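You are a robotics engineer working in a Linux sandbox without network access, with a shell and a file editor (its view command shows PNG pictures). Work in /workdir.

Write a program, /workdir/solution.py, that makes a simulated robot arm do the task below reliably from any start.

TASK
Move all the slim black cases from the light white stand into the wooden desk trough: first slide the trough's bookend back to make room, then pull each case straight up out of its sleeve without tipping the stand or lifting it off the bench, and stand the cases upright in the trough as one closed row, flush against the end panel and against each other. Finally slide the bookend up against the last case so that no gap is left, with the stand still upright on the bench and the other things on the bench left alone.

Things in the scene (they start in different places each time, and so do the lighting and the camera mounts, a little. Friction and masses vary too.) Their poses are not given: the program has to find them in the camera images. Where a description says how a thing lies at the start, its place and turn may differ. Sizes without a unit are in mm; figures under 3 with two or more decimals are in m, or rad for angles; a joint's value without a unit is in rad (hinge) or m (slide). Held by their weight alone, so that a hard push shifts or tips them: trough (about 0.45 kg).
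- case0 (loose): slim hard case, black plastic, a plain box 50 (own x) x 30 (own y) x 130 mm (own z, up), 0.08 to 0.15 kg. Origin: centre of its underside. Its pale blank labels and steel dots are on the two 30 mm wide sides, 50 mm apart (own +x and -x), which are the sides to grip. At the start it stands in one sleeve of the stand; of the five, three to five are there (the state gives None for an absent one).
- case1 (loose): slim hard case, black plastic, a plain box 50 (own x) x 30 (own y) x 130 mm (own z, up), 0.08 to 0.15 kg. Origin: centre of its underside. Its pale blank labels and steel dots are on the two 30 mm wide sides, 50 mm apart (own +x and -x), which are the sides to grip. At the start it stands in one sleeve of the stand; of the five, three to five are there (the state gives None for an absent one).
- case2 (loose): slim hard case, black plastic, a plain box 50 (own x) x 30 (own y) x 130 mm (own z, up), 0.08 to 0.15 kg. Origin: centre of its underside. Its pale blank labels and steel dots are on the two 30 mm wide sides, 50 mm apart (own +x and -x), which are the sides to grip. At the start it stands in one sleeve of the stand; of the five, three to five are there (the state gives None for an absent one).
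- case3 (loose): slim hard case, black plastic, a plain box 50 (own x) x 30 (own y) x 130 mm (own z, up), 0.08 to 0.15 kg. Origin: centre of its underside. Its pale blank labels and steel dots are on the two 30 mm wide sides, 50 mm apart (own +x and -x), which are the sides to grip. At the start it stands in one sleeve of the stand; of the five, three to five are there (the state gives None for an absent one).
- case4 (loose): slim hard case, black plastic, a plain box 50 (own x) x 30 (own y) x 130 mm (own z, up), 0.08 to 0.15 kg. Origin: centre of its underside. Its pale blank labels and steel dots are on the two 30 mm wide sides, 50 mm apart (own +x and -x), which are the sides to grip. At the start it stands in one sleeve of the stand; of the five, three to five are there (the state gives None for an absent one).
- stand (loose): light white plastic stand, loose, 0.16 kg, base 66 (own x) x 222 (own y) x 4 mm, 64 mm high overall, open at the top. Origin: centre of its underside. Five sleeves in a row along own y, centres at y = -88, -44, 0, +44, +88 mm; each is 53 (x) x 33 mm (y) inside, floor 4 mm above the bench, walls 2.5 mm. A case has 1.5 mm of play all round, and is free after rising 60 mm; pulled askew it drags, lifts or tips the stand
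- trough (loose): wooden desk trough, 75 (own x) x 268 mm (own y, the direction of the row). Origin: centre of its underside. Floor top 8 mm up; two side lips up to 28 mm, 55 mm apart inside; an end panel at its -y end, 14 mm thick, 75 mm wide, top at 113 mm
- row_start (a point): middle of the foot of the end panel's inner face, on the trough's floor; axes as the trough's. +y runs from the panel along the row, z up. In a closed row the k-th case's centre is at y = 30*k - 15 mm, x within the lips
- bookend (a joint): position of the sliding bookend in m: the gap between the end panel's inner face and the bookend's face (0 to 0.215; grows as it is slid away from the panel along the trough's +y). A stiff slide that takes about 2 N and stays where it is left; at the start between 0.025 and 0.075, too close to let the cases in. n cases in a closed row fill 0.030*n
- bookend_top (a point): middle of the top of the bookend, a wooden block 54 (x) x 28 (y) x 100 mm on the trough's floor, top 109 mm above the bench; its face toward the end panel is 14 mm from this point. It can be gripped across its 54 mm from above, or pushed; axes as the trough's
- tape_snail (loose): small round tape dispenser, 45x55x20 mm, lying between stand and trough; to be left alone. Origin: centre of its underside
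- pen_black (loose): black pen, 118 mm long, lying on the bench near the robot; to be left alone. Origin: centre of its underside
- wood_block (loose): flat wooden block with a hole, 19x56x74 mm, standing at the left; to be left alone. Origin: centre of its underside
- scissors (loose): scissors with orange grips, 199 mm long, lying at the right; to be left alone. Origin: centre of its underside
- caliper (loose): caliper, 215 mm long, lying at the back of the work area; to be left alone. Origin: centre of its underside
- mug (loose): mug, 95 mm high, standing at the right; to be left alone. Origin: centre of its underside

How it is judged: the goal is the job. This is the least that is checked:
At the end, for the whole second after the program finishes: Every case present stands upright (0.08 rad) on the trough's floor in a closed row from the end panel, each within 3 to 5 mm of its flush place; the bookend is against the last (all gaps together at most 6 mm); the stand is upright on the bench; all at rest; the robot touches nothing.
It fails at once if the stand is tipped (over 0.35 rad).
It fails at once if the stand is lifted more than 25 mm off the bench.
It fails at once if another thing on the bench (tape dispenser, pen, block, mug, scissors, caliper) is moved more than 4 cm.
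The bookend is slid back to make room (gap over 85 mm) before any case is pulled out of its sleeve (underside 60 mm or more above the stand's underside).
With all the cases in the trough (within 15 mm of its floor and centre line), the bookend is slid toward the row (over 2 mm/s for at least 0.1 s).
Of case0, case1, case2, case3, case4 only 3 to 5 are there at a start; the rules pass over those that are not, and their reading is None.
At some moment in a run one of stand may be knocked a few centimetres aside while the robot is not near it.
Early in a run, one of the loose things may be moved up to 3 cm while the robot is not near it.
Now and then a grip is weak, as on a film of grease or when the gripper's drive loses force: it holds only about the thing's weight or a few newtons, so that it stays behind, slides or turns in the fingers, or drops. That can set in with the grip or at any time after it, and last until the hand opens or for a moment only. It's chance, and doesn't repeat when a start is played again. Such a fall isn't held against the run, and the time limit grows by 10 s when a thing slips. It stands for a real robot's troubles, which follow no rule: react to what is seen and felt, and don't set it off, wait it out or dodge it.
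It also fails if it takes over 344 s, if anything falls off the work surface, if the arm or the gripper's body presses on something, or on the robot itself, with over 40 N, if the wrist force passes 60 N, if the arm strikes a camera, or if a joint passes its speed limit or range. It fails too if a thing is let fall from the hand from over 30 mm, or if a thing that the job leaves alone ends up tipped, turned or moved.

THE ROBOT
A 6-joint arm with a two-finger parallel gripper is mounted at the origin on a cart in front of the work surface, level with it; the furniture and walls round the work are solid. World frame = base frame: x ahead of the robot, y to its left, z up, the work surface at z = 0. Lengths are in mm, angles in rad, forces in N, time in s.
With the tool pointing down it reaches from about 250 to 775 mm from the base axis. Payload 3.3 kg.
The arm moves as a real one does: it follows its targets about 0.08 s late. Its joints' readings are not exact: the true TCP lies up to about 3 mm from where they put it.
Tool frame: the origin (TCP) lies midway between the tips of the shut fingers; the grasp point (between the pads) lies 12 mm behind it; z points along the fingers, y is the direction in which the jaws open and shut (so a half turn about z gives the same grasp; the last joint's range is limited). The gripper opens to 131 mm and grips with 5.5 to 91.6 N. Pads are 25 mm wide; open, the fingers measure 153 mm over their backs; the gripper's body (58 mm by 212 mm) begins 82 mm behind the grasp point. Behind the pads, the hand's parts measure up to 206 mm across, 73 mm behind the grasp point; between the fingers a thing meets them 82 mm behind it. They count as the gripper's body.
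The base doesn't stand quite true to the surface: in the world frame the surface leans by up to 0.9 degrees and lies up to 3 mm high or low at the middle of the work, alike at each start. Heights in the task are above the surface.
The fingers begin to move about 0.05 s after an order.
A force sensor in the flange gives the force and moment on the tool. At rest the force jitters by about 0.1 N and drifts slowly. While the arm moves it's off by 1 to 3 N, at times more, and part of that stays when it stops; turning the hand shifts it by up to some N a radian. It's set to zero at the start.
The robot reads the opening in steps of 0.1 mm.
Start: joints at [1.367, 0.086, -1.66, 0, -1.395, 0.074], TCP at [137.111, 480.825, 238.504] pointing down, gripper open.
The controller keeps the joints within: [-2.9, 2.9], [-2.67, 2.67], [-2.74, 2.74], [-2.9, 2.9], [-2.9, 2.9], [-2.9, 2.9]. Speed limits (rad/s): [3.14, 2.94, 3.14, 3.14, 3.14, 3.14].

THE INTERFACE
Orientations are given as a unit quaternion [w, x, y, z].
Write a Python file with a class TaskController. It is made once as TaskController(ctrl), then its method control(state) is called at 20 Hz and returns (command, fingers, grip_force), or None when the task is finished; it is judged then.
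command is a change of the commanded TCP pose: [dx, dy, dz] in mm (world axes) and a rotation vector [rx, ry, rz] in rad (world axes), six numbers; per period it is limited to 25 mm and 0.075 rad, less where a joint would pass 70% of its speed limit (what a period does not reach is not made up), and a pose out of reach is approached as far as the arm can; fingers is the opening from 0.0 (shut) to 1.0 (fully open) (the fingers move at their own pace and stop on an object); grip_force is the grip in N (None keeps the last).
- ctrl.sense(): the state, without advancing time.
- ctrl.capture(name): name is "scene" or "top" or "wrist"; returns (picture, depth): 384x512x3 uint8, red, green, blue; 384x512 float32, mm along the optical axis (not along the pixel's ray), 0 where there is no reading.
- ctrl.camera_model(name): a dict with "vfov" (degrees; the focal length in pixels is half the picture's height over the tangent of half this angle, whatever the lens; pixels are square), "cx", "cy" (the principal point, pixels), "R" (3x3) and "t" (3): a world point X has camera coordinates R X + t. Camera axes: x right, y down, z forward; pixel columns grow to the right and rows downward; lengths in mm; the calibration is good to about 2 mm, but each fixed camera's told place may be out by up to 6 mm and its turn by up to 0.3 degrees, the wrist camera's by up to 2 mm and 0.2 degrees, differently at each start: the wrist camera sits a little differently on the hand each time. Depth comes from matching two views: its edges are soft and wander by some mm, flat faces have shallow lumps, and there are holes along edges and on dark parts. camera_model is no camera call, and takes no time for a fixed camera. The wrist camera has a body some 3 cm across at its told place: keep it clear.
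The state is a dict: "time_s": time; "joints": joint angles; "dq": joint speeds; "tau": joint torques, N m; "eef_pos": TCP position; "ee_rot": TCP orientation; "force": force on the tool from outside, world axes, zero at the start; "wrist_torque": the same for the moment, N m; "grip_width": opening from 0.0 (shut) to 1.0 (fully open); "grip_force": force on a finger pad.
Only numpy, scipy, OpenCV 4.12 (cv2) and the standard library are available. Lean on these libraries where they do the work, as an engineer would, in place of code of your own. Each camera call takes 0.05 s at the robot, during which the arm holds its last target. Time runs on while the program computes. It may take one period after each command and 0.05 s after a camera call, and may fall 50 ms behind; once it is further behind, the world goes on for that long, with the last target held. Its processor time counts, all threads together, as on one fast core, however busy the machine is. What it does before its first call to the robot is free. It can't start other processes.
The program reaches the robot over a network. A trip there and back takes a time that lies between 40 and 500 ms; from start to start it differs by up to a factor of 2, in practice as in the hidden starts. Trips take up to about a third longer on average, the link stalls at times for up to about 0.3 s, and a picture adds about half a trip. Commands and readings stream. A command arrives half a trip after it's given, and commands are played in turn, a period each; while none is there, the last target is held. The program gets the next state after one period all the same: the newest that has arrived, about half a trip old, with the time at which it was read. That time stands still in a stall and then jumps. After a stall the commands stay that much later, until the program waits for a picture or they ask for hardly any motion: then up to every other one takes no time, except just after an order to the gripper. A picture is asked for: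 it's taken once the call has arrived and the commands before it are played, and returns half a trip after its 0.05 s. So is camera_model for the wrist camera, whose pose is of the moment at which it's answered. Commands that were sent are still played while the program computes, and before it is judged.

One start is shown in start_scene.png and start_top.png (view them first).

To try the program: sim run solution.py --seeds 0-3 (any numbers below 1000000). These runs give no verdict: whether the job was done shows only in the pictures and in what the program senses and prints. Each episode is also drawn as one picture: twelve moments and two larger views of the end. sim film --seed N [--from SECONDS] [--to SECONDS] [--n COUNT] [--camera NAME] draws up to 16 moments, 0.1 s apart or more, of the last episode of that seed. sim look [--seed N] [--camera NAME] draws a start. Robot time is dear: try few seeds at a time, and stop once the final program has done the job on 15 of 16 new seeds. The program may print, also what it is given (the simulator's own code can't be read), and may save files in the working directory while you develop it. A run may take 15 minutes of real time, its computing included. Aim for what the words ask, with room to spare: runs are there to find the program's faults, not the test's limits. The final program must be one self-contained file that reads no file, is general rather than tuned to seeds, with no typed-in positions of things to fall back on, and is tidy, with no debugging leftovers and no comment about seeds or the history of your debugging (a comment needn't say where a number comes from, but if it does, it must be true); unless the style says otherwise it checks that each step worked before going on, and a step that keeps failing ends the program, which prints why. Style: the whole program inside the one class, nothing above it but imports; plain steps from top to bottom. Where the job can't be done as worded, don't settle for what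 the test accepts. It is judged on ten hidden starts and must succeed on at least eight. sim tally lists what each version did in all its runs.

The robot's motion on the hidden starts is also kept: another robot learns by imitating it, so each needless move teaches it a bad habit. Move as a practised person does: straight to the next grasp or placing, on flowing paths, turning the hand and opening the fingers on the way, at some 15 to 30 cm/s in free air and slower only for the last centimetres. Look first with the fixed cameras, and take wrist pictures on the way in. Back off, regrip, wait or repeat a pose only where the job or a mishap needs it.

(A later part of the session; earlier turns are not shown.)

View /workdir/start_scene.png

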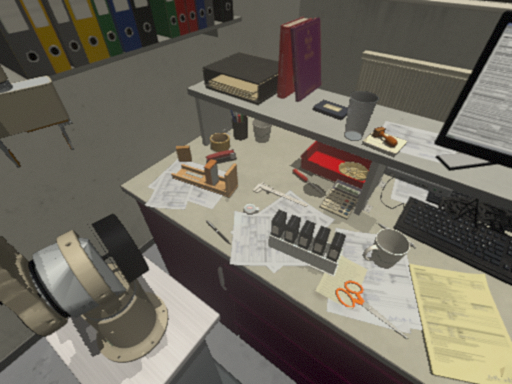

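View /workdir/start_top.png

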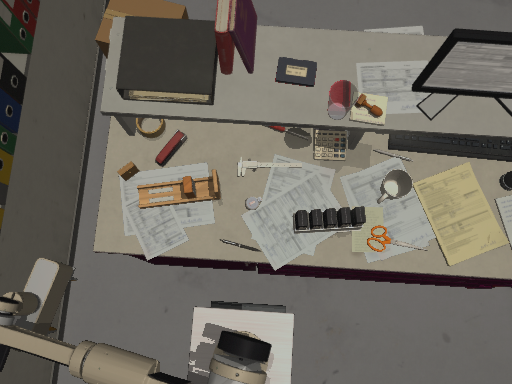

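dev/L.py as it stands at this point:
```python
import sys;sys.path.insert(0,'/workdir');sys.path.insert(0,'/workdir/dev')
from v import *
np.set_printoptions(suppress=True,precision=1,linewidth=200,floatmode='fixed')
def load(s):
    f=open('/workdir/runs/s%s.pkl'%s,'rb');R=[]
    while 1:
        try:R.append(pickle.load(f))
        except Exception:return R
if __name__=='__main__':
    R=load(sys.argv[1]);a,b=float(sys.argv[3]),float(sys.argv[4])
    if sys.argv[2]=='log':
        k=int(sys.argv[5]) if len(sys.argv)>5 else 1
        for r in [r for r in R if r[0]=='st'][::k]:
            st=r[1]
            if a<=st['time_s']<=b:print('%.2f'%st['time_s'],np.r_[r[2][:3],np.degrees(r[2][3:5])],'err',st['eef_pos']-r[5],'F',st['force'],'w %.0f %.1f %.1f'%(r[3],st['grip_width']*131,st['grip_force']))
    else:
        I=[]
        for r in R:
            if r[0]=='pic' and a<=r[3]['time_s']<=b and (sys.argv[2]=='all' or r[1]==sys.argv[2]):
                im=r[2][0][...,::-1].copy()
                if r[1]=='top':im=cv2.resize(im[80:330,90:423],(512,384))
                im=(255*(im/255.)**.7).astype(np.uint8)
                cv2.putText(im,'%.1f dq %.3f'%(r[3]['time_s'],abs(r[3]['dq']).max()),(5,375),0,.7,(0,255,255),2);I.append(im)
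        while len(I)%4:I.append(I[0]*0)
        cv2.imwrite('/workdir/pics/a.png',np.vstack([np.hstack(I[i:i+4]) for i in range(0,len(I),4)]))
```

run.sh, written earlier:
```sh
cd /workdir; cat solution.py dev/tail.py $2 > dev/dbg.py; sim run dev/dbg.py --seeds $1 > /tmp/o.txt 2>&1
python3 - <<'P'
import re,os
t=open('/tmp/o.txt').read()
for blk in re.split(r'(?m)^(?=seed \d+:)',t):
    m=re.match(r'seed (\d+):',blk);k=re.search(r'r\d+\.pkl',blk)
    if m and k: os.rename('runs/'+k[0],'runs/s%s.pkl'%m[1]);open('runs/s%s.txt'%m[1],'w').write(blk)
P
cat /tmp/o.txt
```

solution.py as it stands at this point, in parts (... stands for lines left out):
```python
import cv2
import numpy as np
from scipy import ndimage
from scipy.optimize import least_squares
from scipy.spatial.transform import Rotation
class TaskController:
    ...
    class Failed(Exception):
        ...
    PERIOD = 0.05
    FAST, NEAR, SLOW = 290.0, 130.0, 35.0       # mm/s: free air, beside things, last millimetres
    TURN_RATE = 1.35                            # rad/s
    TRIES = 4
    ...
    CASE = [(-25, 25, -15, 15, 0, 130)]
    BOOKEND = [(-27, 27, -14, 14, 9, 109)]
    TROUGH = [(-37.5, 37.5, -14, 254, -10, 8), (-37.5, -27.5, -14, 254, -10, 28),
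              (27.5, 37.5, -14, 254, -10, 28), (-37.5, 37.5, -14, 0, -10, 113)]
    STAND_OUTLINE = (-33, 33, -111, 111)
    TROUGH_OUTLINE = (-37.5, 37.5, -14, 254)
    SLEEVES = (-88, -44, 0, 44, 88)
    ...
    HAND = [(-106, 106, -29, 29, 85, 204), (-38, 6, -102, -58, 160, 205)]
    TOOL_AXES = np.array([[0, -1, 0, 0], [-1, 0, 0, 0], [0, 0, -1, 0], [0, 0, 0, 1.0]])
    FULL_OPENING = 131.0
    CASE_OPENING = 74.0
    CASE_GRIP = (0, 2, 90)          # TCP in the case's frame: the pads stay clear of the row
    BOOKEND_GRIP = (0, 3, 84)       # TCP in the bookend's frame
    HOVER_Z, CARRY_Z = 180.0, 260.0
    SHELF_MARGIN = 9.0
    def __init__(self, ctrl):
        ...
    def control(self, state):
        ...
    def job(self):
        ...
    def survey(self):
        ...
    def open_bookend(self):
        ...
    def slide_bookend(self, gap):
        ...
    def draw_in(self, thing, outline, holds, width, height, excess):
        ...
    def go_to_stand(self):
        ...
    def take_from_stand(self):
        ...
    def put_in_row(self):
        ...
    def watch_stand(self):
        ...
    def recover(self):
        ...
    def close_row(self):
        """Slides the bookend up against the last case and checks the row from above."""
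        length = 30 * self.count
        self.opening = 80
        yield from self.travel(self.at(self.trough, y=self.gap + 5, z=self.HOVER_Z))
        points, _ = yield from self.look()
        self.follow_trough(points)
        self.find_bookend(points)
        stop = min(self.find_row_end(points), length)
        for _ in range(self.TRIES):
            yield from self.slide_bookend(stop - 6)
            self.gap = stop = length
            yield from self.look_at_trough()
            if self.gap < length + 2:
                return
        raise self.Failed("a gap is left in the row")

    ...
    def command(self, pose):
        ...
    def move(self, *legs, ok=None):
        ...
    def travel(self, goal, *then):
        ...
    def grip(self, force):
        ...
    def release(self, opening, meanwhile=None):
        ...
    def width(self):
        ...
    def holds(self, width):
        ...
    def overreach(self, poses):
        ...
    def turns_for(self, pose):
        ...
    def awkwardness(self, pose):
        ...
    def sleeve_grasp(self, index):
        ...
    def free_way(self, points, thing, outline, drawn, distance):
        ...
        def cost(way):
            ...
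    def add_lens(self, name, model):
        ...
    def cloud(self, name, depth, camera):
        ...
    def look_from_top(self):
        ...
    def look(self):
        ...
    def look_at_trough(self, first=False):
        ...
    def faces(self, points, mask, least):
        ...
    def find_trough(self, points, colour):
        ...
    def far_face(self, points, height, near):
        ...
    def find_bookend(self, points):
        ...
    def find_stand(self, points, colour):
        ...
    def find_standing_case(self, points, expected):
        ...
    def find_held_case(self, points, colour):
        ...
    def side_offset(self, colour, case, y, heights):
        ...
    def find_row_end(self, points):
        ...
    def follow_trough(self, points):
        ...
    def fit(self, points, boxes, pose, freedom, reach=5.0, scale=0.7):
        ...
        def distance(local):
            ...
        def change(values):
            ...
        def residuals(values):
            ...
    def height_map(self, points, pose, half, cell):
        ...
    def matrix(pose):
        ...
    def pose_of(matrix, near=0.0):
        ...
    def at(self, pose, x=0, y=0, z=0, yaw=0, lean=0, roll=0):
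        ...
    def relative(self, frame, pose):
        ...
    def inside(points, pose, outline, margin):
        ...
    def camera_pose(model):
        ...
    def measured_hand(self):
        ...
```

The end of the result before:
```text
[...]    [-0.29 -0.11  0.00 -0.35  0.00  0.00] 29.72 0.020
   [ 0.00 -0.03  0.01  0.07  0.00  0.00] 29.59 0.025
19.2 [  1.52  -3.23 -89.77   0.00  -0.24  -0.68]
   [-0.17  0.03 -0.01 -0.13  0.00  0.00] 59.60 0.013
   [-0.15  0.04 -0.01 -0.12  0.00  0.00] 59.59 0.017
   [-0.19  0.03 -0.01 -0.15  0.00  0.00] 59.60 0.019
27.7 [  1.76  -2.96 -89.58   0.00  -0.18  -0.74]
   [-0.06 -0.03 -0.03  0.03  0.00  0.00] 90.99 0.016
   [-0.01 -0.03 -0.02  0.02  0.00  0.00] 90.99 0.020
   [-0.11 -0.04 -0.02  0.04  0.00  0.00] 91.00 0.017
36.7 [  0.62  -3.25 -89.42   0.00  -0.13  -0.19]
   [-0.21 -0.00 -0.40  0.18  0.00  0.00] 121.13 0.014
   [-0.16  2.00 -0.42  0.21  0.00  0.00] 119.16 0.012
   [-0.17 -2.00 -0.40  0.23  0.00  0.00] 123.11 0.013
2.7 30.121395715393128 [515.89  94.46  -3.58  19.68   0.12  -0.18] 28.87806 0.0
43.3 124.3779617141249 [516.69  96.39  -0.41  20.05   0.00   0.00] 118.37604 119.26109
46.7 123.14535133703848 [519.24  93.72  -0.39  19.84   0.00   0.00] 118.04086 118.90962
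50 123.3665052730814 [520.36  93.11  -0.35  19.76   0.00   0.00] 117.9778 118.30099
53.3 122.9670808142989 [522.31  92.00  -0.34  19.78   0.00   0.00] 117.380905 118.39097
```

```bash
cd /workdir; sed -i 's/98) + 1.7/98) + 2.6/; s/self.gap < length + 2:/self.gap < length + 1.5:/' solution.py; bash dev/run.sh 9; bash dev/run.sh 26
```

```text
seed 9: ran (50.36 s, 0.07 s of it while the program computed)
  peaks (forces smoothed over 0.04 s; joint_speed as a share of its limit): {'wrist_N': 14.56, 'joint_speed': 0.29}
  printed:
    LOG r23821347711.pkl
    0.00   find_stand [ 486.56 -147.76    0.     27.47    0.      0.  ] [1 1 0 1 1] [51ms]
    0.00 > look_at_trough
    2.97   find_bookend 54.02 [0ms]
    2.97 < look_at_trough [557.04 107.06  -0.    11.85  -0.    -0.  ] gap 54.02 shelf 669 shift [-11.61  -0.9 ] lean [-0.21  0.33]
    2.97 > draw_in
    5.77 < draw_in [545.55 124.28   0.    11.85   0.     0.  ]
    5.77 > look_at_trough
    7.03   find_bookend 53.51 [0ms]
    7.03 < look_at_trough [543.35 124.36   0.16  11.73   0.     0.  ] gap 53.51 shelf 669 shift [-11.61  -0.9 ] lean [-0.21  0.33]
    7.03 > slide_bookend
    12.59   find_standing_case [434.51 -72.21   3.22  27.91   0.     0.  ] [12ms]
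    16.26   find_held_case [ -0.63  -3.26 -91.24   0.    -0.2   -0.06] [16ms]
    16.26   find_row_end 0.0 trough [542.54 123.52  -0.27  12.16   0.     0.  ] [0ms]
    18.11   find_stand [ 473.57 -146.      0.     27.47    0.      0.  ] [1 1 0 1 0] [36ms]
    20.32   find_standing_case [ 455.06 -111.25    3.4    27.75    0.      0.  ] [16ms]
    24.19   find_held_case [ -0.23  -2.66 -89.07   0.    -0.19  -0.06] [18ms]
    24.19   find_row_end 29.11 trough [542.24 124.    -0.37  11.59   0.     0.  ] [0ms]
    26.03   find_stand [ 474.95 -148.66    0.     27.47    0.      0.  ] [1 1 0 0 0] [46ms]
    28.62   find_standing_case [ 496.69 -188.13    4.03   28.42    0.      0.  ] [12ms]
    32.83   find_held_case [  -0.04   -3.93 -102.07    0.     -0.36   -0.19] [16ms]
    32.83   find_row_end 59.52 trough [541.13 123.51  -0.48  10.99   0.     0.  ] [0ms]
    34.63   find_stand [ 474.95 -148.66    0.     27.47    0.      0.  ] [1 0 0 0 0] [44ms]
    37.52   find_standing_case [ 515.56 -228.02    4.31   28.08    0.      0.  ] [8ms]
    41.98   find_held_case [  1.01  -3.08 -89.31   0.    -0.    -0.62] [16ms]
    41.98   find_row_end 90.39 trough [541.41 122.6   -0.47  11.21   0.     0.  ] [0ms]
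    45.23   find_bookend 144.06 [0ms]
    45.23   find_row_end 119.95 trough [542.27 122.77  -1.    11.73   0.     0.  ] [0ms]
    45.23 > slide_bookend
    47.73 > look_at_trough
    48.98   find_bookend 119.27 [0ms]
    48.98 < look_at_trough [542.01 124.18   0.03  11.82   0.     0.  ] gap 119.27 shelf 669 shift [-11.61  -0.9 ] lean [-0.21  0.33]
    Done: 4 cases in a closed row.
seed 9 drawn, picture: /workdir/pics/film_33_9.png
1 run
seed 26: ran (55.18 s, 0.11 s of it while the program computed)
  peaks (forces smoothed over 0.04 s; joint_speed as a share of its limit): {'wrist_N': 35.67, 'joint_speed': 0.32}
  printed:
    LOG r23877675521.pkl
    0.00   find_stand [ 576.75   89.18    0.   -157.5     0.      0.  ] [1 1 0 1 1] [48ms]
    0.00 > look_at_trough
    3.72   find_bookend 43.94 [0ms]
    3.72 < look_at_trough [ 406.11 -328.36   -0.      9.15    0.     -0.  ] gap 43.94 shelf 674 shift [ 6.96 -2.55] lean [-0.55 -0.17]
    3.72 > slide_bookend
    9.31   find_stand [ 580.94   85.48    0.   -157.5     0.      0.  ] [1 1 0 1 1] [40ms]
    9.31 > draw_in
    13.71 < draw_in [ 513.94  169.23    0.   -157.5     0.      0.  ]
    14.96   find_standing_case [480.33 253.57  -0.56  22.51   0.     0.  ] [12ms]
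    19.74   find_held_case [  0.01  -3.24 -89.29   0.    -0.24   0.31] [20ms]
    19.74   find_row_end 0.0 trough [ 407.79 -328.68   -0.37    8.73    0.      0.  ] [0ms]
    21.59   find_stand [ 518.33  174.3     0.   -157.5     0.      0.  ] [0 1 0 1 1] [40ms]
    24.74   find_standing_case [496.81 212.29  -0.21  22.     0.     0.  ] [11ms]
    29.30   find_held_case [ -0.11  -2.66 -89.34   0.    -0.19   0.12] [12ms]
    29.30   find_row_end 32.1 trough [ 408.76 -327.14   -0.81    9.41    0.      0.  ] [0ms]
    31.14   find_stand [ 518.33  174.3     0.   -157.5     0.      0.  ] [0 0 0 1 1] [40ms]
    33.94   find_standing_case [531.24 131.63   0.49  23.28   0.     0.  ] [12ms]
    38.15   find_held_case [ -0.23  -2.56 -89.37   0.    -0.14   0.19] [16ms]
    38.15   find_row_end 66.94 trough [ 409.58 -328.05   -1.74   10.21    0.      0.  ] [0ms]
    40.00   find_stand [ 518.33  174.3     0.   -157.5     0.      0.  ] [0 0 0 0 1] [44ms]
    42.59   find_standing_case [546.66  90.57   0.93  22.75   0.     0.  ] [8ms]
    46.61   find_held_case [  0.38  -1.63 -92.37   0.     0.64  -0.31] [12ms]
    46.61   find_row_end 99.84 trough [ 408.75 -327.82   -2.14    9.82    0.      0.  ] [4ms]
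    50.06   find_bookend 142.78 [0ms]
    50.06   find_row_end 132.83 trough [ 410.72 -327.48   -1.54   10.15    0.      0.  ] [0ms]
    50.06 > slide_bookend
    52.57 > look_at_trough
    53.82   find_bookend 120.37 [0ms]
    53.82 < look_at_trough [ 410.41 -328.29   -0.84    9.43    0.      0.  ] gap 120.37 shelf 674 shift [ 6.96 -2.55] lean [-0.55 -0.17]
    Done: 4 cases in a closed row.
seed 26 drawn, picture: /workdir/pics/film_34_26.png
1 run
```

View /workdir/pics/film_34_26.png

```bash
cd /workdir; python3 dev/L.py 26 wrist 0 60; python3 dev/L.py 26 log 10.6 14 2; echo; python3 dev/L.py 26 log 20.6 21.7 2;echo;  python3 dev/L.py 26 log 30 31.2 2; echo; python3 dev/L.py 26 log 43.4 48.6 2; echo 9;python3 dev/L.py 9 log 29.4 33 1
```

View /workdir/pics/a.png

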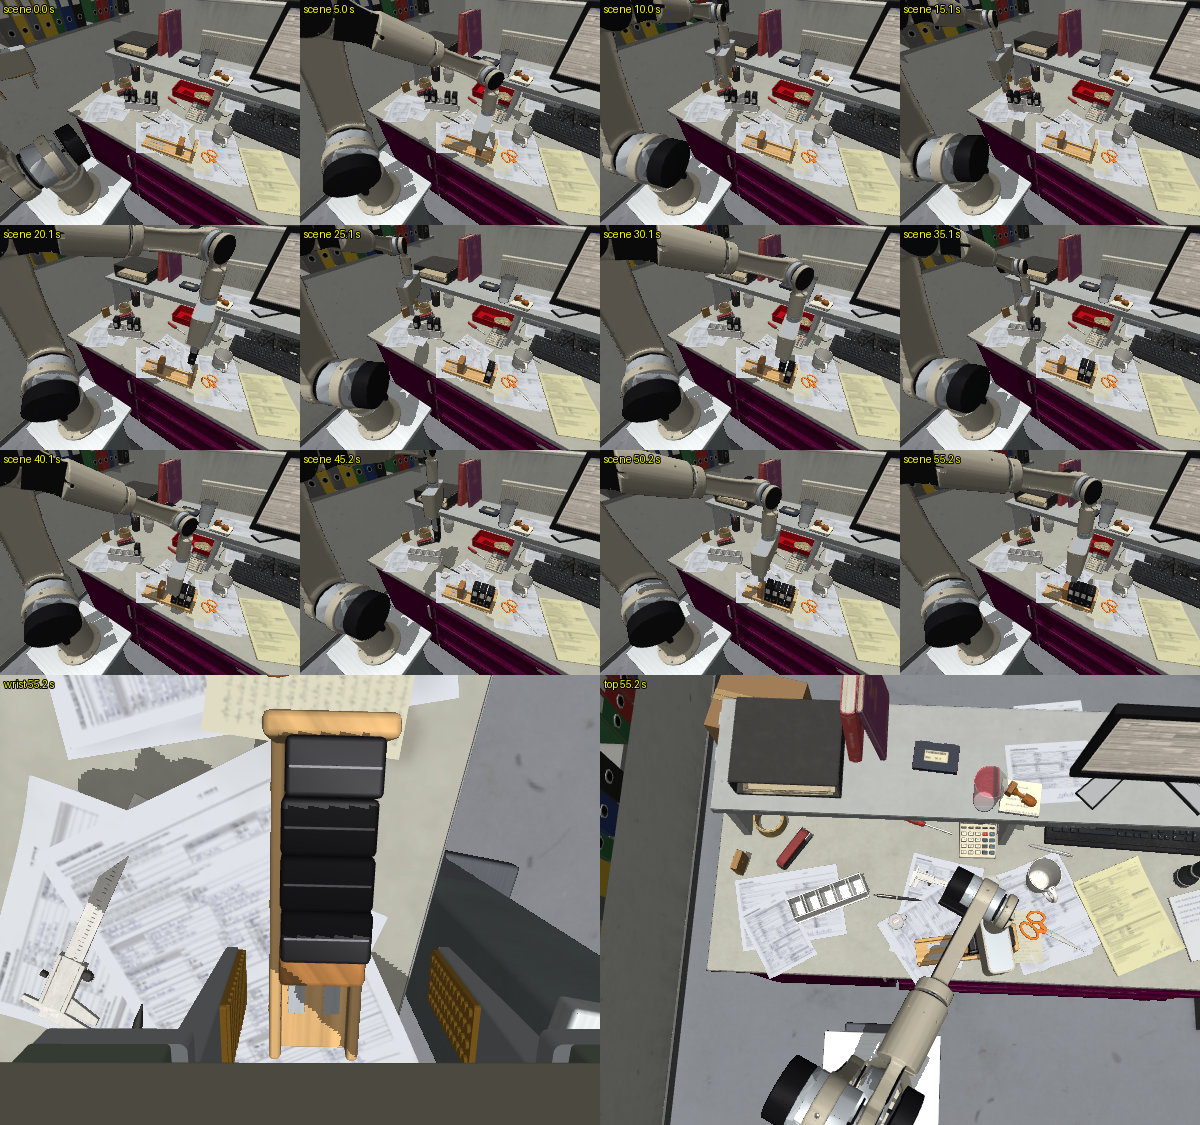

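```text
10.66 [547.3 166.8  80.2  22.5   0.0] err [ 0.0 -0.5 30.9] F [-0.2  0.7  0.9] w 78 78.0 0.0
10.76 [547.3 166.8  67.7  22.5   0.0] err [-0.1 -0.2 30.8] F [-1.6 -0.5 -1.0] w 78 78.0 0.0
10.85 [547.3 166.8  56.5  22.5   0.0] err [-0.1 -0.1 30.5] F [ 0.2  0.2 -0.7] w 78 78.0 0.0
10.96 [547.3 166.8  50.2  22.5   0.0] err [-0.1  0.1 23.2] F [-1.2 -0.3  0.0] w 78 78.0 0.0
11.06 [547.3 166.8  49.0  22.5   0.0] err [-0.1  0.1 12.2] F [ 0.1  0.3 -1.4] w 78 78.0 0.0
11.15 [547.3 166.8  49.0  22.5   0.0] err [-0.6 -0.0  3.4] F [-0.0  0.3 -1.2] w 68 78.0 0.0
11.26 [547.3 166.8  49.0  22.5   0.0] err [-0.7 -0.1 -0.5] F [-0.5  0.2 -0.6] w 58 78.0 0.0
11.36 [547.3 166.8  49.0  22.5   0.0] err [-0.4  0.0 -0.5] F [-0.0 -0.2 -0.4] w 0 73.6 0.0
11.45 [547.3 166.8  49.0  22.5   0.0] err [-0.4  0.0 -0.5] F [-0.2 -0.1 -0.2] w 0 65.2 0.0
11.56 [547.2 166.9  49.0  22.5   0.0] err [-0.2 -0.0 -0.5] F [-0.5 -0.3  0.6] w 0 57.9 14.0
11.66 [546.0 168.3  49.0  22.5   0.0] err [ 0.9 -1.5 -0.5] F [-0.5 -0.4  0.6] w 0 57.9 14.0
11.75 [542.9 172.3  49.0  22.5   0.0] err [ 4.1 -5.4 -0.5] F [-0.3 -0.6  0.5] w 0 57.9 14.0
11.86 [538.6 177.6  49.0  22.5   0.0] err [  8.3 -10.4  -0.4] F [ 1.1 -2.2 -0.5] w 0 57.9 14.0
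11.95 [534.3 183.0  49.0  22.5   0.0] err [ 11.1 -13.6  -0.4] F [ 1.8 -2.5 -0.6] w 0 57.9 14.0
12.06 [530.0 188.4  49.0  22.5   0.0] err [ 10.9 -13.8  -0.5] F [-0.3 -1.2 -4.2] w 0 57.9 14.0
12.16 [525.7 193.8  49.0  22.5   0.0] err [ 10.4 -13.5  -0.3] F [-0.7 -0.4 -4.5] w 0 57.9 14.0
12.26 [521.3 199.2  49.0  22.5   0.0] err [ 10.4 -13.2   0.1] F [-0.4 -0.8 -3.8] w 0 57.9 14.0
12.35 [517.0 204.6  49.0  22.5   0.0] err [ 10.9 -13.6   0.3] F [ 0.3 -0.3 -4.4] w 0 57.9 14.0
12.46 [512.7 210.0  49.0  22.5   0.0] err [ 10.7 -13.1   0.4] F [-0.1 -0.6 -4.7] w 0 57.9 14.0
12.56 [508.4 215.4  49.0  22.5   0.0] err [ 10.7 -13.2   0.4] F [ 0.8 -1.5 -4.1] w 0 57.9 14.0
12.66 [504.0 220.8  49.0  22.5   0.0] err [ 10.7 -13.2   0.4] F [-0.5 -1.1 -4.6] w 0 57.9 14.0
12.76 [499.7 226.2  49.0  22.5   0.0] err [ 10.7 -13.1   0.4] F [ 0.1 -0.6 -4.1] w 0 57.9 14.0
12.85 [495.4 231.6  49.0  22.5   0.0] err [ 11.1 -13.6   0.4] F [-0.3 -0.9 -4.8] w 0 57.9 14.0
12.96 [491.1 237.0  49.0  22.5   0.0] err [ 10.7 -13.1   0.4] F [ 0.0 -0.6 -4.4] w 0 57.9 14.0
13.05 [486.7 242.4  49.0  22.5   0.0] err [ 11.1 -13.6   0.5] F [ 0.3 -0.4 -4.1] w 0 57.9 14.0
13.16 [482.9 247.3  49.0  22.5   0.0] err [ 10.4 -12.7   0.5] F [ 0.6 -0.4 -4.8] w 0 57.9 14.0
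13.26 [480.7 250.0  49.0  22.5   0.0] err [  8.3 -10.0   0.5] F [ 0.6 -0.3 -4.7] w 0 57.9 14.0
13.36 [480.3 250.5  49.0  22.5   0.0] err [ 4.5 -5.3  0.4] F [ 0.1 -0.6 -4.5] w 0 57.9 14.0
13.46 [480.3 250.5  49.0  22.5   0.0] err [ 1.2 -1.2  0.5] F [-0.6  0.2 -4.9] w 82 57.9 14.0
13.56 [480.3 250.5  49.0  22.5   0.0] err [-0.1  0.5  0.5] F [ 0.1  0.1 -4.4] w 82 57.9 14.0
13.65 [480.3 250.5  49.0  22.5   0.0] err [0.0 0.4 0.6] F [-0.1 -0.1 -0.7] w 82 64.3 0.0
13.76 [480.3 250.5  51.1  22.5   0.0] err [ 0.1  0.4 -1.4] F [-0.1  0.1 -0.5] w 74 79.6 0.0
13.86 [480.3 250.5  61.6  22.5   0.0] err [  0.2   0.4 -11.9] F [ 0.0 -0.0 -0.6] w 74 81.7 0.0
13.95 [480.3 250.5  80.5  22.5   0.0] err [  0.4   0.5 -30.7] F [-0.4 -0.1 -0.9] w 74 77.1 0.0

20.69 [ 404.0 -307.5  121.2    8.7    0.2] err [ 0.4  1.0 30.7] F [-0.7  0.1 -1.6] w 0 50.0 16.0
20.79 [ 404.1 -307.8  112.7    8.7    0.2] err [ 0.2  0.8 23.9] F [-0.1 -0.5 -2.9] w 0 50.0 16.0
20.88 [ 404.1 -308.1  105.0    8.7    0.2] err [-0.2  1.0 21.3] F [ 0.4  0.1 -2.1] w 0 50.0 16.0
20.99 [ 404.3 -308.9  100.4    8.7    0.2] err [ 0.1  1.3 17.4] F [-0.5 -0.2 -1.1] w 0 50.0 16.0
21.09 [ 404.4 -310.2   99.0    8.7    0.2] err [ 0.2  2.1 10.9] F [-0.4 -0.0 -1.4] w 0 50.0 16.0
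21.19 [ 404.6 -311.2   98.2    8.7    0.2] err [-0.4  3.0  4.6] F [-0.7  0.0 -1.6] w 0 50.0 16.0
21.29 [ 404.7 -311.6   97.2    8.7    0.2] err [-0.6  2.6  2.2] F [-0.6  0.3 -1.6] w 0 50.0 16.0
21.39 [ 404.7 -311.6   96.6    8.7    0.2] err [-1.0  1.9  1.9] F [-1.1  3.8 17.1] w 0 50.0 15.9
21.49 [ 404.7 -311.6   96.4    8.7    0.2] err [-1.0  1.5  2.1] F [-2.3  5.3 21.1] w 0 50.0 16.0
21.59 [ 404.7 -311.6   96.4    8.7    0.2] err [-1.0  1.3  2.0] F [-4.1  5.1 26.3] w 74 50.0 16.0

30.04 [ 399.9 -273.9  143.2    9.4    0.2] err [ 0.3  2.2 45.2] F [-0.5  0.8 -0.1] w 0 50.0 16.0
30.14 [ 399.9 -274.5  130.2    9.4    0.2] err [ 0.7  1.7 41.9] F [-1.0 -0.4 -0.2] w 0 50.0 16.0
30.25 [ 400.0 -274.8  120.8    9.4    0.2] err [ 0.8  1.2 32.5] F [ 0.4 -0.2 -1.4] w 0 50.0 16.0
30.35 [ 400.0 -275.0  112.3    9.4    0.2] err [ 0.6  1.0 25.3] F [-0.6  0.2 -2.2] w 0 50.0 16.0
30.44 [ 400.1 -275.4  104.6    9.4    0.2] err [ 0.2  1.1 22.2] F [ 0.1 -0.4 -1.8] w 0 50.0 16.0
30.55 [ 400.2 -276.2  100.0    9.4    0.2] err [ 0.3  1.4 17.4] F [-0.4 -0.1 -0.2] w 0 50.0 16.0
30.64 [ 400.4 -277.4   98.6    9.4    0.2] err [ 0.0  2.3 11.4] F [-0.7 -0.2 -1.0] w 0 50.0 16.0
30.75 [ 400.6 -278.4   97.8    9.4    0.2] err [-0.3  2.9  4.7] F [-0.6  0.6 -1.3] w 0 50.0 16.0
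30.84 [ 400.7 -278.8   96.8    9.4    0.2] err [-0.5  2.6  2.5] F [-0.6 -0.4 -1.3] w 0 50.0 16.0
30.95 [ 400.7 -278.8   96.2    9.4    0.2] err [-1.0  1.7  1.9] F [-2.5  3.7 19.5] w 0 50.0 16.0
31.05 [ 400.7 -278.8   96.0    9.4    0.2] err [-1.0  1.3  2.1] F [-2.6  5.1 23.2] w 0 50.0 16.0
31.14 [ 400.7 -278.8   96.0    9.4    0.2] err [-1.0  1.2  2.1] F [-3.9  5.0 26.8] w 74 50.0 16.0

43.50 [545.9  92.4  90.9  22.7   0.0] err [0.0 0.1 7.6] F [-0.7  0.3 -0.8] w 0 74.0 0.0
43.60 [545.9  92.4  90.9  22.7   0.0] err [-0.7 -0.0  0.7] F [-0.9 -0.1 -0.8] w 0 74.0 0.0
43.70 [545.9  92.4  90.9  22.7   0.0] err [-0.4  0.0 -0.3] F [-0.0 -0.0  0.6] w 0 72.4 0.0
43.79 [545.9  92.4  90.9  22.7   0.0] err [-0.3  0.1 -0.3] F [-0.4  0.1  0.1] w 0 56.0 0.0
43.90 [545.9  92.4  92.1  22.7   0.0] err [-0.2  0.1 -1.5] F [-0.7 -0.1  0.8] w 0 49.8 16.0
44.00 [545.9  92.4  98.1  22.7   0.0] err [-0.2  0.1 -7.5] F [-0.6 -0.1  0.7] w 0 49.8 16.0
44.09 [545.9  92.4 108.9  22.7   0.0] err [ -0.1   0.2 -18.3] F [-0.9 -0.4  0.7] w 0 49.8 16.0
44.20 [545.9  92.4 120.9  22.7   0.0] err [ -0.4   0.1 -29.2] F [ 0.3 -0.1 -2.7] w 0 49.8 9.8
44.30 [545.9  92.4 132.9  22.7   0.0] err [ -2.1  -0.3 -33.0] F [ 0.1  0.0 -2.9] w 0 49.8 16.0
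44.40 [545.9  92.4 145.2  22.7   0.0] err [ -0.5   0.1 -31.0] F [-0.8 -0.4 -1.5] w 0 49.8 16.0
44.50 [545.9  92.4 161.4  22.7   0.0] err [  0.6   0.4 -33.2] F [-1.4  0.5 -0.7] w 0 49.8 16.0
44.60 [545.9  92.4 185.0  22.7   0.0] err [  0.8   0.4 -44.4] F [-0.5  1.4 -2.0] w 0 49.8 16.0
44.69 [545.9  92.4 212.5  22.7   0.0] err [  0.6   0.4 -60.1] F [-0.0  1.1 -1.1] w 0 49.8 16.0
44.80 [545.6  91.9 239.7  22.7   0.0] err [  0.0   0.7 -68.5] F [-0.5  0.3 -3.2] w 0 49.8 16.0
44.89 [542.1  85.1 259.8  22.4   0.0] err [  3.5   7.5 -65.1] F [-0.0  1.7 -3.0] w 0 49.8 16.0
45.00 [532.6  66.5 266.7  21.7   0.0] err [ 13.6  26.3 -40.6] F [-0.5 -1.3 -0.7] w 0 49.8 16.0
45.09 [519.7  41.5 266.4  20.7   0.0] err [ 25.8  50.7 -16.2] F [1.1 1.4 0.0] w 0 49.8 16.0
45.19 [506.6  16.1 265.6  19.6   0.0] err [34.8 66.9  1.1] F [-0.3  2.8 -0.5] w 0 49.8 16.0
45.30 [493.5  -9.4 264.8  18.6   0.0] err [36.7 68.5  7.1] F [-0.0  1.3  0.6] w 0 49.8 16.0
45.39 [480.5 -34.8 263.9  17.5   0.0] err [35.0 69.5  6.4] F [-0.2 -0.8 -1.7] w 0 49.8 16.0
45.49 [467.4 -60.2 263.1  16.5   0.0] err [33.9 68.8  6.1] F [ 0.4 -1.4 -2.9] w 0 49.8 16.0
45.60 [454.3 -85.7 262.3  15.4   0.0] err [33.1 66.3  6.2] F [ 1.2  0.8 -1.9] w 0 49.8 16.0
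45.69 [ 441.2 -111.1  261.5   14.4    0.0] err [34.3 68.2  6.4] F [ 0.6  0.3 -1.5] w 0 49.8 16.0
45.80 [ 428.1 -136.6  260.7   13.3    0.0] err [33.3 65.9  6.3] F [-2.8  0.9 -2.7] w 0 49.8 16.0
45.89 [ 415.0 -162.0  259.9   12.3    0.0] err [34.4 67.8  6.5] F [-0.4  0.8 -1.1] w 0 49.8 16.0
46.00 [ 402.2 -187.0  259.1   11.3    0.0] err [33.2 65.2  6.4] F [-3.7 -0.5 -1.3] w 0 49.8 16.0
46.10 [ 392.6 -205.6  258.5   10.5    0.0] err [29.7 58.4  6.2] F [-1.1 -0.1 -1.4] w 0 49.8 16.0
46.19 [ 389.1 -212.4  258.3   10.2    0.0] err [21.3 41.9  5.5] F [-1.2  0.7  0.3] w 0 49.8 16.0
46.30 [ 388.9 -212.9  258.3   10.2    0.0] err [ 8.6 17.3  4.5] F [-1.7 -1.3 -1.5] w 0 49.8 16.0
46.65 [ 388.7 -211.9  256.5   10.2   -0.1] err [ 0.5 -0.3  4.3] F [-0.4  0.5 -0.8] w 0 49.8 16.0
46.76 [ 388.1 -208.1  247.5   10.0   -0.3] err [ 1.0 -4.1 12.9] F [-0.4  0.4 -0.9] w 0 49.8 16.0
46.85 [ 387.5 -204.6  231.5    9.9   -0.6] err [ 1.5 -7.6 28.2] F [-0.6  0.1 -0.7] w 0 49.8 16.0
46.96 [ 387.5 -204.4  214.0    9.8   -0.6] err [ 1.3 -6.2 39.5] F [ 0.6 -0.9  0.5] w 0 49.8 16.0
47.05 [ 387.6 -205.2  196.5    9.8   -0.6] err [ 0.1 -1.6 43.9] F [ 0.2  0.5 -0.3] w 0 49.8 16.0
47.15 [ 387.8 -206.0  179.0    9.8   -0.6] err [-1.3  2.2 44.6] F [-1.3  0.6 -1.9] w 0 49.8 16.0
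47.20 [ 387.9 -206.8  161.5    9.8   -0.6] err [-1.6  3.1 53.5] F [-0.3  0.3  0.0] w 0 49.8 16.0
47.20 [ 388.1 -207.6  144.9    9.8   -0.6] err [-1.9  3.8 70.2] F [-0.3  0.3  0.0] w 0 49.8 16.0
47.46 [ 388.2 -208.1  131.9    9.8   -0.6] err [-3.0  4.3 53.6] F [-0.8  0.4 -1.1] w 0 49.8 16.0
47.55 [ 388.2 -208.4  122.5    9.8   -0.6] err [ 0.1  2.7 61.3] F [-0.1 -0.1  2.7] w 0 49.8 16.0
47.66 [ 388.2 -208.7  114.0    9.8   -0.6] err [ 2.3  1.9 53.5] F [ 0.4 -0.6 -1.0] w 0 49.8 16.0
47.76 [ 388.3 -209.1  106.2    9.8   -0.6] err [ 1.1  2.6 42.5] F [ 0.2  0.0 -2.3] w 0 49.8 16.0
47.86 [ 388.5 -209.9  101.7    9.8   -0.6] err [ 0.6  3.2 32.7] F [-0.9 -0.2 -2.1] w 0 49.8 16.0
47.96 [ 388.7 -211.1  100.3    9.8   -0.6] err [ 0.5  3.9 24.1] F [-0.9  0.4 -0.7] w 0 49.8 16.0
48.05 [ 388.8 -212.1   99.5    9.8   -0.6] err [-0.3  3.6 18.3] F [-12.0   1.9  32.1] w 0 50.0 15.9
48.15 [ 388.9 -212.5   98.5    9.8   -0.6] err [ 1.0  1.8 13.3] F [-0.0 -1.1  2.2] w 0 49.8 16.0
48.26 [ 388.9 -212.5   97.8    9.8   -0.6] err [-0.4  2.2  5.3] F [-0.6  0.5 -2.5] w 0 50.0 16.0
48.36 [ 388.9 -212.5   97.7    9.8   -0.6] err [-0.8  1.7  2.6] F [-0.1  0.1 -1.5] w 0 50.0 16.0
48.46 [ 388.9 -212.5   97.7    9.8   -0.6] err [-1.0  0.9  1.6] F [-0.7  0.0 -0.7] w 74 50.0 16.0
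48.56 [ 388.9 -212.5   97.7    9.8   -0.6] err [-0.8  0.4  0.9] F [-0.2 -0.1 -0.9] w 74 50.0 16.0
9
29.42 [ 495.7 -186.4   94.3   28.4    0.0] err [ 0.4  0.1 20.2] F [-3.0  0.4 -0.1] w 74 74.0 0.0
29.47 [ 495.7 -186.4   94.0   28.4    0.0] err [ 0.3  0.1 14.5] F [-2.6 -2.1 -0.1] w 74 74.0 0.0
29.52 [ 495.7 -186.4   94.0   28.4    0.0] err [0.1 0.2 9.0] F [-3.5 -0.6 -0.9] w 0 74.0 0.0
29.57 [ 495.7 -186.4   94.0   28.4    0.0] err [-0.3  0.3  4.4] F [-3.3 -1.3 -1.3] w 0 74.0 0.0
29.62 [ 495.7 -186.4   94.0   28.4    0.0] err [-0.6  0.4  1.3] F [-3.1 -1.4 -0.8] w 0 74.0 0.0
29.67 [ 495.7 -186.4   94.0   28.4    0.0] err [-0.6  0.4 -0.1] F [-3.8 -0.5 -0.9] w 0 74.0 0.0
29.72 [ 495.7 -186.4   94.0   28.4    0.0] err [-0.4  0.4 -0.3] F [-3.7 -0.8  0.2] w 0 73.7 0.0
29.77 [ 495.7 -186.4   94.0   28.4    0.0] err [-0.3  0.3 -0.3] F [-3.6 -0.4  0.2] w 0 67.6 0.0
29.82 [ 495.7 -186.4   94.0   28.4    0.0] err [-0.3  0.3 -0.3] F [-3.7 -0.4  0.1] w 0 57.8 0.0
29.87 [ 495.7 -186.4   94.3   28.4    0.0] err [-0.2  0.3 -0.5] F [-3.6 -0.5 -0.1] w 0 50.0 16.0
29.92 [ 495.7 -186.4   95.2   28.4    0.0] err [-0.2  0.2 -1.5] F [-3.9 -0.3  0.1] w 0 50.0 16.0
29.97 [ 495.7 -186.4   97.5   28.4    0.0] err [-0.2  0.2 -3.7] F [-3.8 -0.3 -0.3] w 0 50.0 16.0
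30.02 [ 495.7 -186.4  101.2   28.4    0.0] err [-0.2  0.2 -7.5] F [-3.8 -0.4 -0.1] w 0 50.0 16.0
30.07 [ 495.7 -186.4  106.3   28.4    0.0] err [ -0.2   0.2 -12.5] F [-3.9 -0.4 -0.2] w 0 49.8 12.0
30.12 [ 495.7 -186.4  112.0   28.4    0.0] err [ -0.2   0.2 -18.3] F [-3.8 -0.8 -0.4] w 0 50.0 6.1
30.17 [ 495.7 -186.4  118.0   28.4    0.0] err [ -0.2   0.1 -24.3] F [-3.6 -0.4 -1.0] w 0 50.0 5.7
30.22 [ 495.7 -186.4  124.0   28.4    0.0] err [ -0.2   0.1 -29.6] F [-2.3 -0.6 -1.4] w 0 50.0 5.6
30.27 [ 495.7 -186.4  130.0   28.4    0.0] err [ -1.4   0.4 -33.3] F [-2.7 -0.5 -2.0] w 0 50.0 5.6
30.31 [ 495.7 -186.4  136.0   28.4    0.0] err [ -2.2   0.6 -35.7] F [-2.2 -0.2 -2.2] w 0 50.0 5.6
30.37 [ 495.7 -186.4  142.0   28.4    0.0] err [ -1.8   0.5 -34.3] F [-2.5 -0.3 -3.1] w 0 49.8 16.1
30.42 [ 495.7 -186.4  148.3   28.4    0.0] err [ -0.9   0.2 -33.3] F [-2.8 -2.0 -1.8] w 0 49.8 16.0
30.47 [ 495.7 -186.4  155.5   28.4    0.0] err [ -0.1  -0.1 -33.2] F [-3.2 -1.4 -1.4] w 0 49.8 16.0
30.52 [ 495.7 -186.4  164.3   28.4    0.0] err [  0.3  -0.2 -35.1] F [-4.8 -0.3 -1.6] w 0 49.8 16.0
30.57 [ 495.7 -186.4  175.0   28.4    0.0] err [  0.4  -0.1 -39.5] F [-4.1 -0.5 -1.7] w 0 49.8 16.0
30.61 [ 495.7 -186.4  187.3   28.4    0.0] err [  0.4  -0.1 -46.7] F [-2.7 -0.4 -1.2] w 0 49.8 16.0
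30.67 [ 495.7 -186.4  200.5   28.4    0.0] err [  0.3  -0.1 -52.8] F [-2.9 -0.2 -2.6] w 0 49.8 16.0
30.72 [ 495.7 -186.4  214.0   28.4    0.0] err [  0.2  -0.1 -59.5] F [-3.5 -0.4 -2.4] w 0 49.8 16.0
30.77 [ 495.7 -186.4  227.5   28.4    0.0] err [ -0.1  -0.1 -65.0] F [-2.6  0.7 -1.9] w 0 49.8 16.0
30.82 [ 495.8 -185.9  240.5   28.4    0.0] err [ -0.5  -0.6 -68.2] F [-2.1 -0.9 -1.7] w 0 49.8 16.0
30.87 [ 495.9 -183.6  251.8   28.3    0.0] err [ -0.7  -2.9 -67.9] F [-3.3 -1.5 -1.9] w 0 49.8 16.0
30.92 [ 496.3 -178.3  260.1   28.1    0.0] err [ -1.0  -8.2 -63.1] F [-2.0 -1.1 -0.8] w 0 49.8 16.0
30.96 [ 497.0 -169.4  265.0   27.7    0.0] err [ -1.4 -17.1 -56.3] F [-2.6 -1.3 -0.5] w 0 49.8 16.0
31.02 [ 497.9 -157.6  266.9   27.2    0.0] err [ -2.0 -28.9 -41.9] F [-3.9 -0.8 -0.7] w 0 49.8 16.0
31.07 [ 498.8 -144.0  267.1   26.6    0.0] err [ -2.7 -42.0 -28.6] F [-3.1 -0.4 -0.9] w 0 49.8 16.0
31.12 [ 499.9 -129.9  266.8   26.0    0.0] err [ -3.2 -54.5 -16.1] F [-3.7 -2.5  1.2] w 0 49.8 16.0
31.17 [ 500.9 -115.7  266.5   25.4    0.0] err [ -3.4 -64.4  -6.1] F [-4.7 -2.2  0.7] w 0 49.8 16.0
31.22 [ 502.0 -101.6  266.2   24.8    0.0] err [ -3.4 -71.1   0.5] F [-3.7 -2.3  1.4] w 0 49.8 16.0
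31.27 [503.0 -87.5 265.9  24.2   0.0] err [ -3.1 -74.7   4.4] F [-4.5 -2.0  0.7] w 0 49.8 16.0
31.32 [504.0 -73.3 265.6  23.6   0.0] err [ -2.2 -75.9   6.6] F [-3.4 -1.0  0.0] w 0 49.8 16.0
31.37 [505.1 -59.2 265.3  23.0   0.0] err [ -2.3 -75.6   7.0] F [-3.3 -0.2 -0.3] w 0 49.8 16.0
31.42 [506.1 -45.1 265.0  22.4   0.0] err [ -2.9 -75.1   6.7] F [-5.8 -1.2 -0.4] w 0 49.8 16.0
31.47 [507.1 -31.0 264.7  21.8   0.0] err [ -3.6 -74.5   6.3] F [-4.1 -1.0  0.2] w 0 49.8 16.0
31.52 [508.2 -16.8 264.4  21.2   0.0] err [ -4.0 -74.2   6.1] F [-4.1 -1.1 -0.9] w 0 49.8 16.0
31.57 [509.2  -2.7 264.1  20.6   0.0] err [ -4.3 -74.0   6.0] F [-2.5  0.0 -2.3] w 0 49.8 16.0
31.62 [510.3  11.4 263.8  20.0   0.0] err [ -4.5 -73.9   6.1] F [-3.2  1.9 -2.6] w 0 49.8 16.0
31.67 [511.3  25.6 263.5  19.4   0.0] err [ -4.8 -73.8   6.1] F [-2.6  1.6 -1.3] w 0 49.8 16.0
31.72 [512.3  39.7 263.2  18.8   0.0] err [ -5.0 -73.7   6.2] F [-3.6 -0.1 -2.0] w 0 49.8 16.0
31.77 [513.4  53.8 262.9  18.2   0.0] err [ -5.3 -73.7   6.5] F [-5.1  1.3 -1.1] w 0 49.8 16.0
31.82 [514.4  67.9 262.6  17.6   0.0] err [ -5.7 -73.7   6.9] F [-5.1  1.1 -1.5] w 0 49.8 16.0
31.87 [515.4  82.1 262.3  17.0   0.0] err [ -6.7 -73.8   6.8] F [-4.7 -0.6 -1.5] w 0 49.8 16.0
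31.92 [516.5  96.2 262.0  16.4   0.0] err [ -7.4 -74.0   6.6] F [-4.2 -1.0 -0.6] w 0 49.8 16.0
31.97 [517.5 110.3 261.7  15.8   0.0] err [ -7.7 -74.1   6.4] F [-2.1 -0.9  0.2] w 0 49.8 16.0
32.02 [518.5 124.5 261.4  15.2   0.0] err [ -7.7 -74.1   6.5] F [-3.2 -0.9 -0.9] w 0 49.8 16.0
32.07 [519.6 138.6 261.1  14.6   0.0] err [ -7.6 -74.2   6.5] F [-2.9  0.2 -1.2] w 0 49.8 16.0
32.12 [520.6 152.7 260.8  14.0   0.0] err [ -7.4 -74.2   6.6] F [-3.5  0.4 -1.3] w 0 49.8 16.0
32.17 [521.7 166.8 260.5  13.4   0.0] err [ -7.3 -74.2   6.6] F [-4.4 -0.3 -1.8] w 0 49.8 16.0
32.22 [522.7 180.5 260.2  12.8   0.0] err [ -7.1 -73.7   6.6] F [-4.1 -0.0 -1.1] w 0 49.8 16.0
32.27 [523.5 192.3 260.0  12.3   0.0] err [ -6.6 -71.4   6.6] F [-4.2 -0.7 -1.2] w 0 49.8 16.0
32.32 [524.2 201.1 259.8  11.9   0.0] err [ -5.9 -66.0   6.5] F [-4.6  0.1 -0.3] w 0 49.8 16.0
32.37 [524.6 206.4 259.7  11.7   0.0] err [ -4.9 -57.1   6.3] F [-4.5 -0.2 -1.4] w 0 49.8 16.0
32.42 [524.7 208.7 259.6  11.6   0.0] err [ -3.6 -45.1   6.0] F [-4.0 -1.1 -1.4] w 0 49.8 16.0
32.47 [524.8 209.2 259.6  11.6   0.0] err [ -2.1 -31.8   5.7] F [-3.4  1.0 -0.3] w 0 49.8 16.0
32.52 [524.8 209.2 259.6  11.6   0.0] err [ -1.2 -19.3   5.2] F [-4.9  2.1 -1.9] w 0 49.8 16.0
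32.57 [524.8 209.2 259.3  11.6   0.0] err [-0.4 -9.4  5.1] F [-4.8  2.3 -0.9] w 0 49.8 16.0
32.88 [524.8 209.1 258.0  11.5   0.1] err [0.1 1.1 4.5] F [-3.6 -0.3 -1.2] w 0 49.8 16.0
32.93 [524.8 209.0 254.9  11.4   0.1] err [0.1 1.3 7.4] F [-3.8 -0.5 -1.3] w 0 49.8 16.0
32.98 [524.9 208.7 249.6  11.2   0.2] err [-0.1  1.6 12.3] F [-3.8 -0.2 -0.7] w 0 49.8 16.0
```

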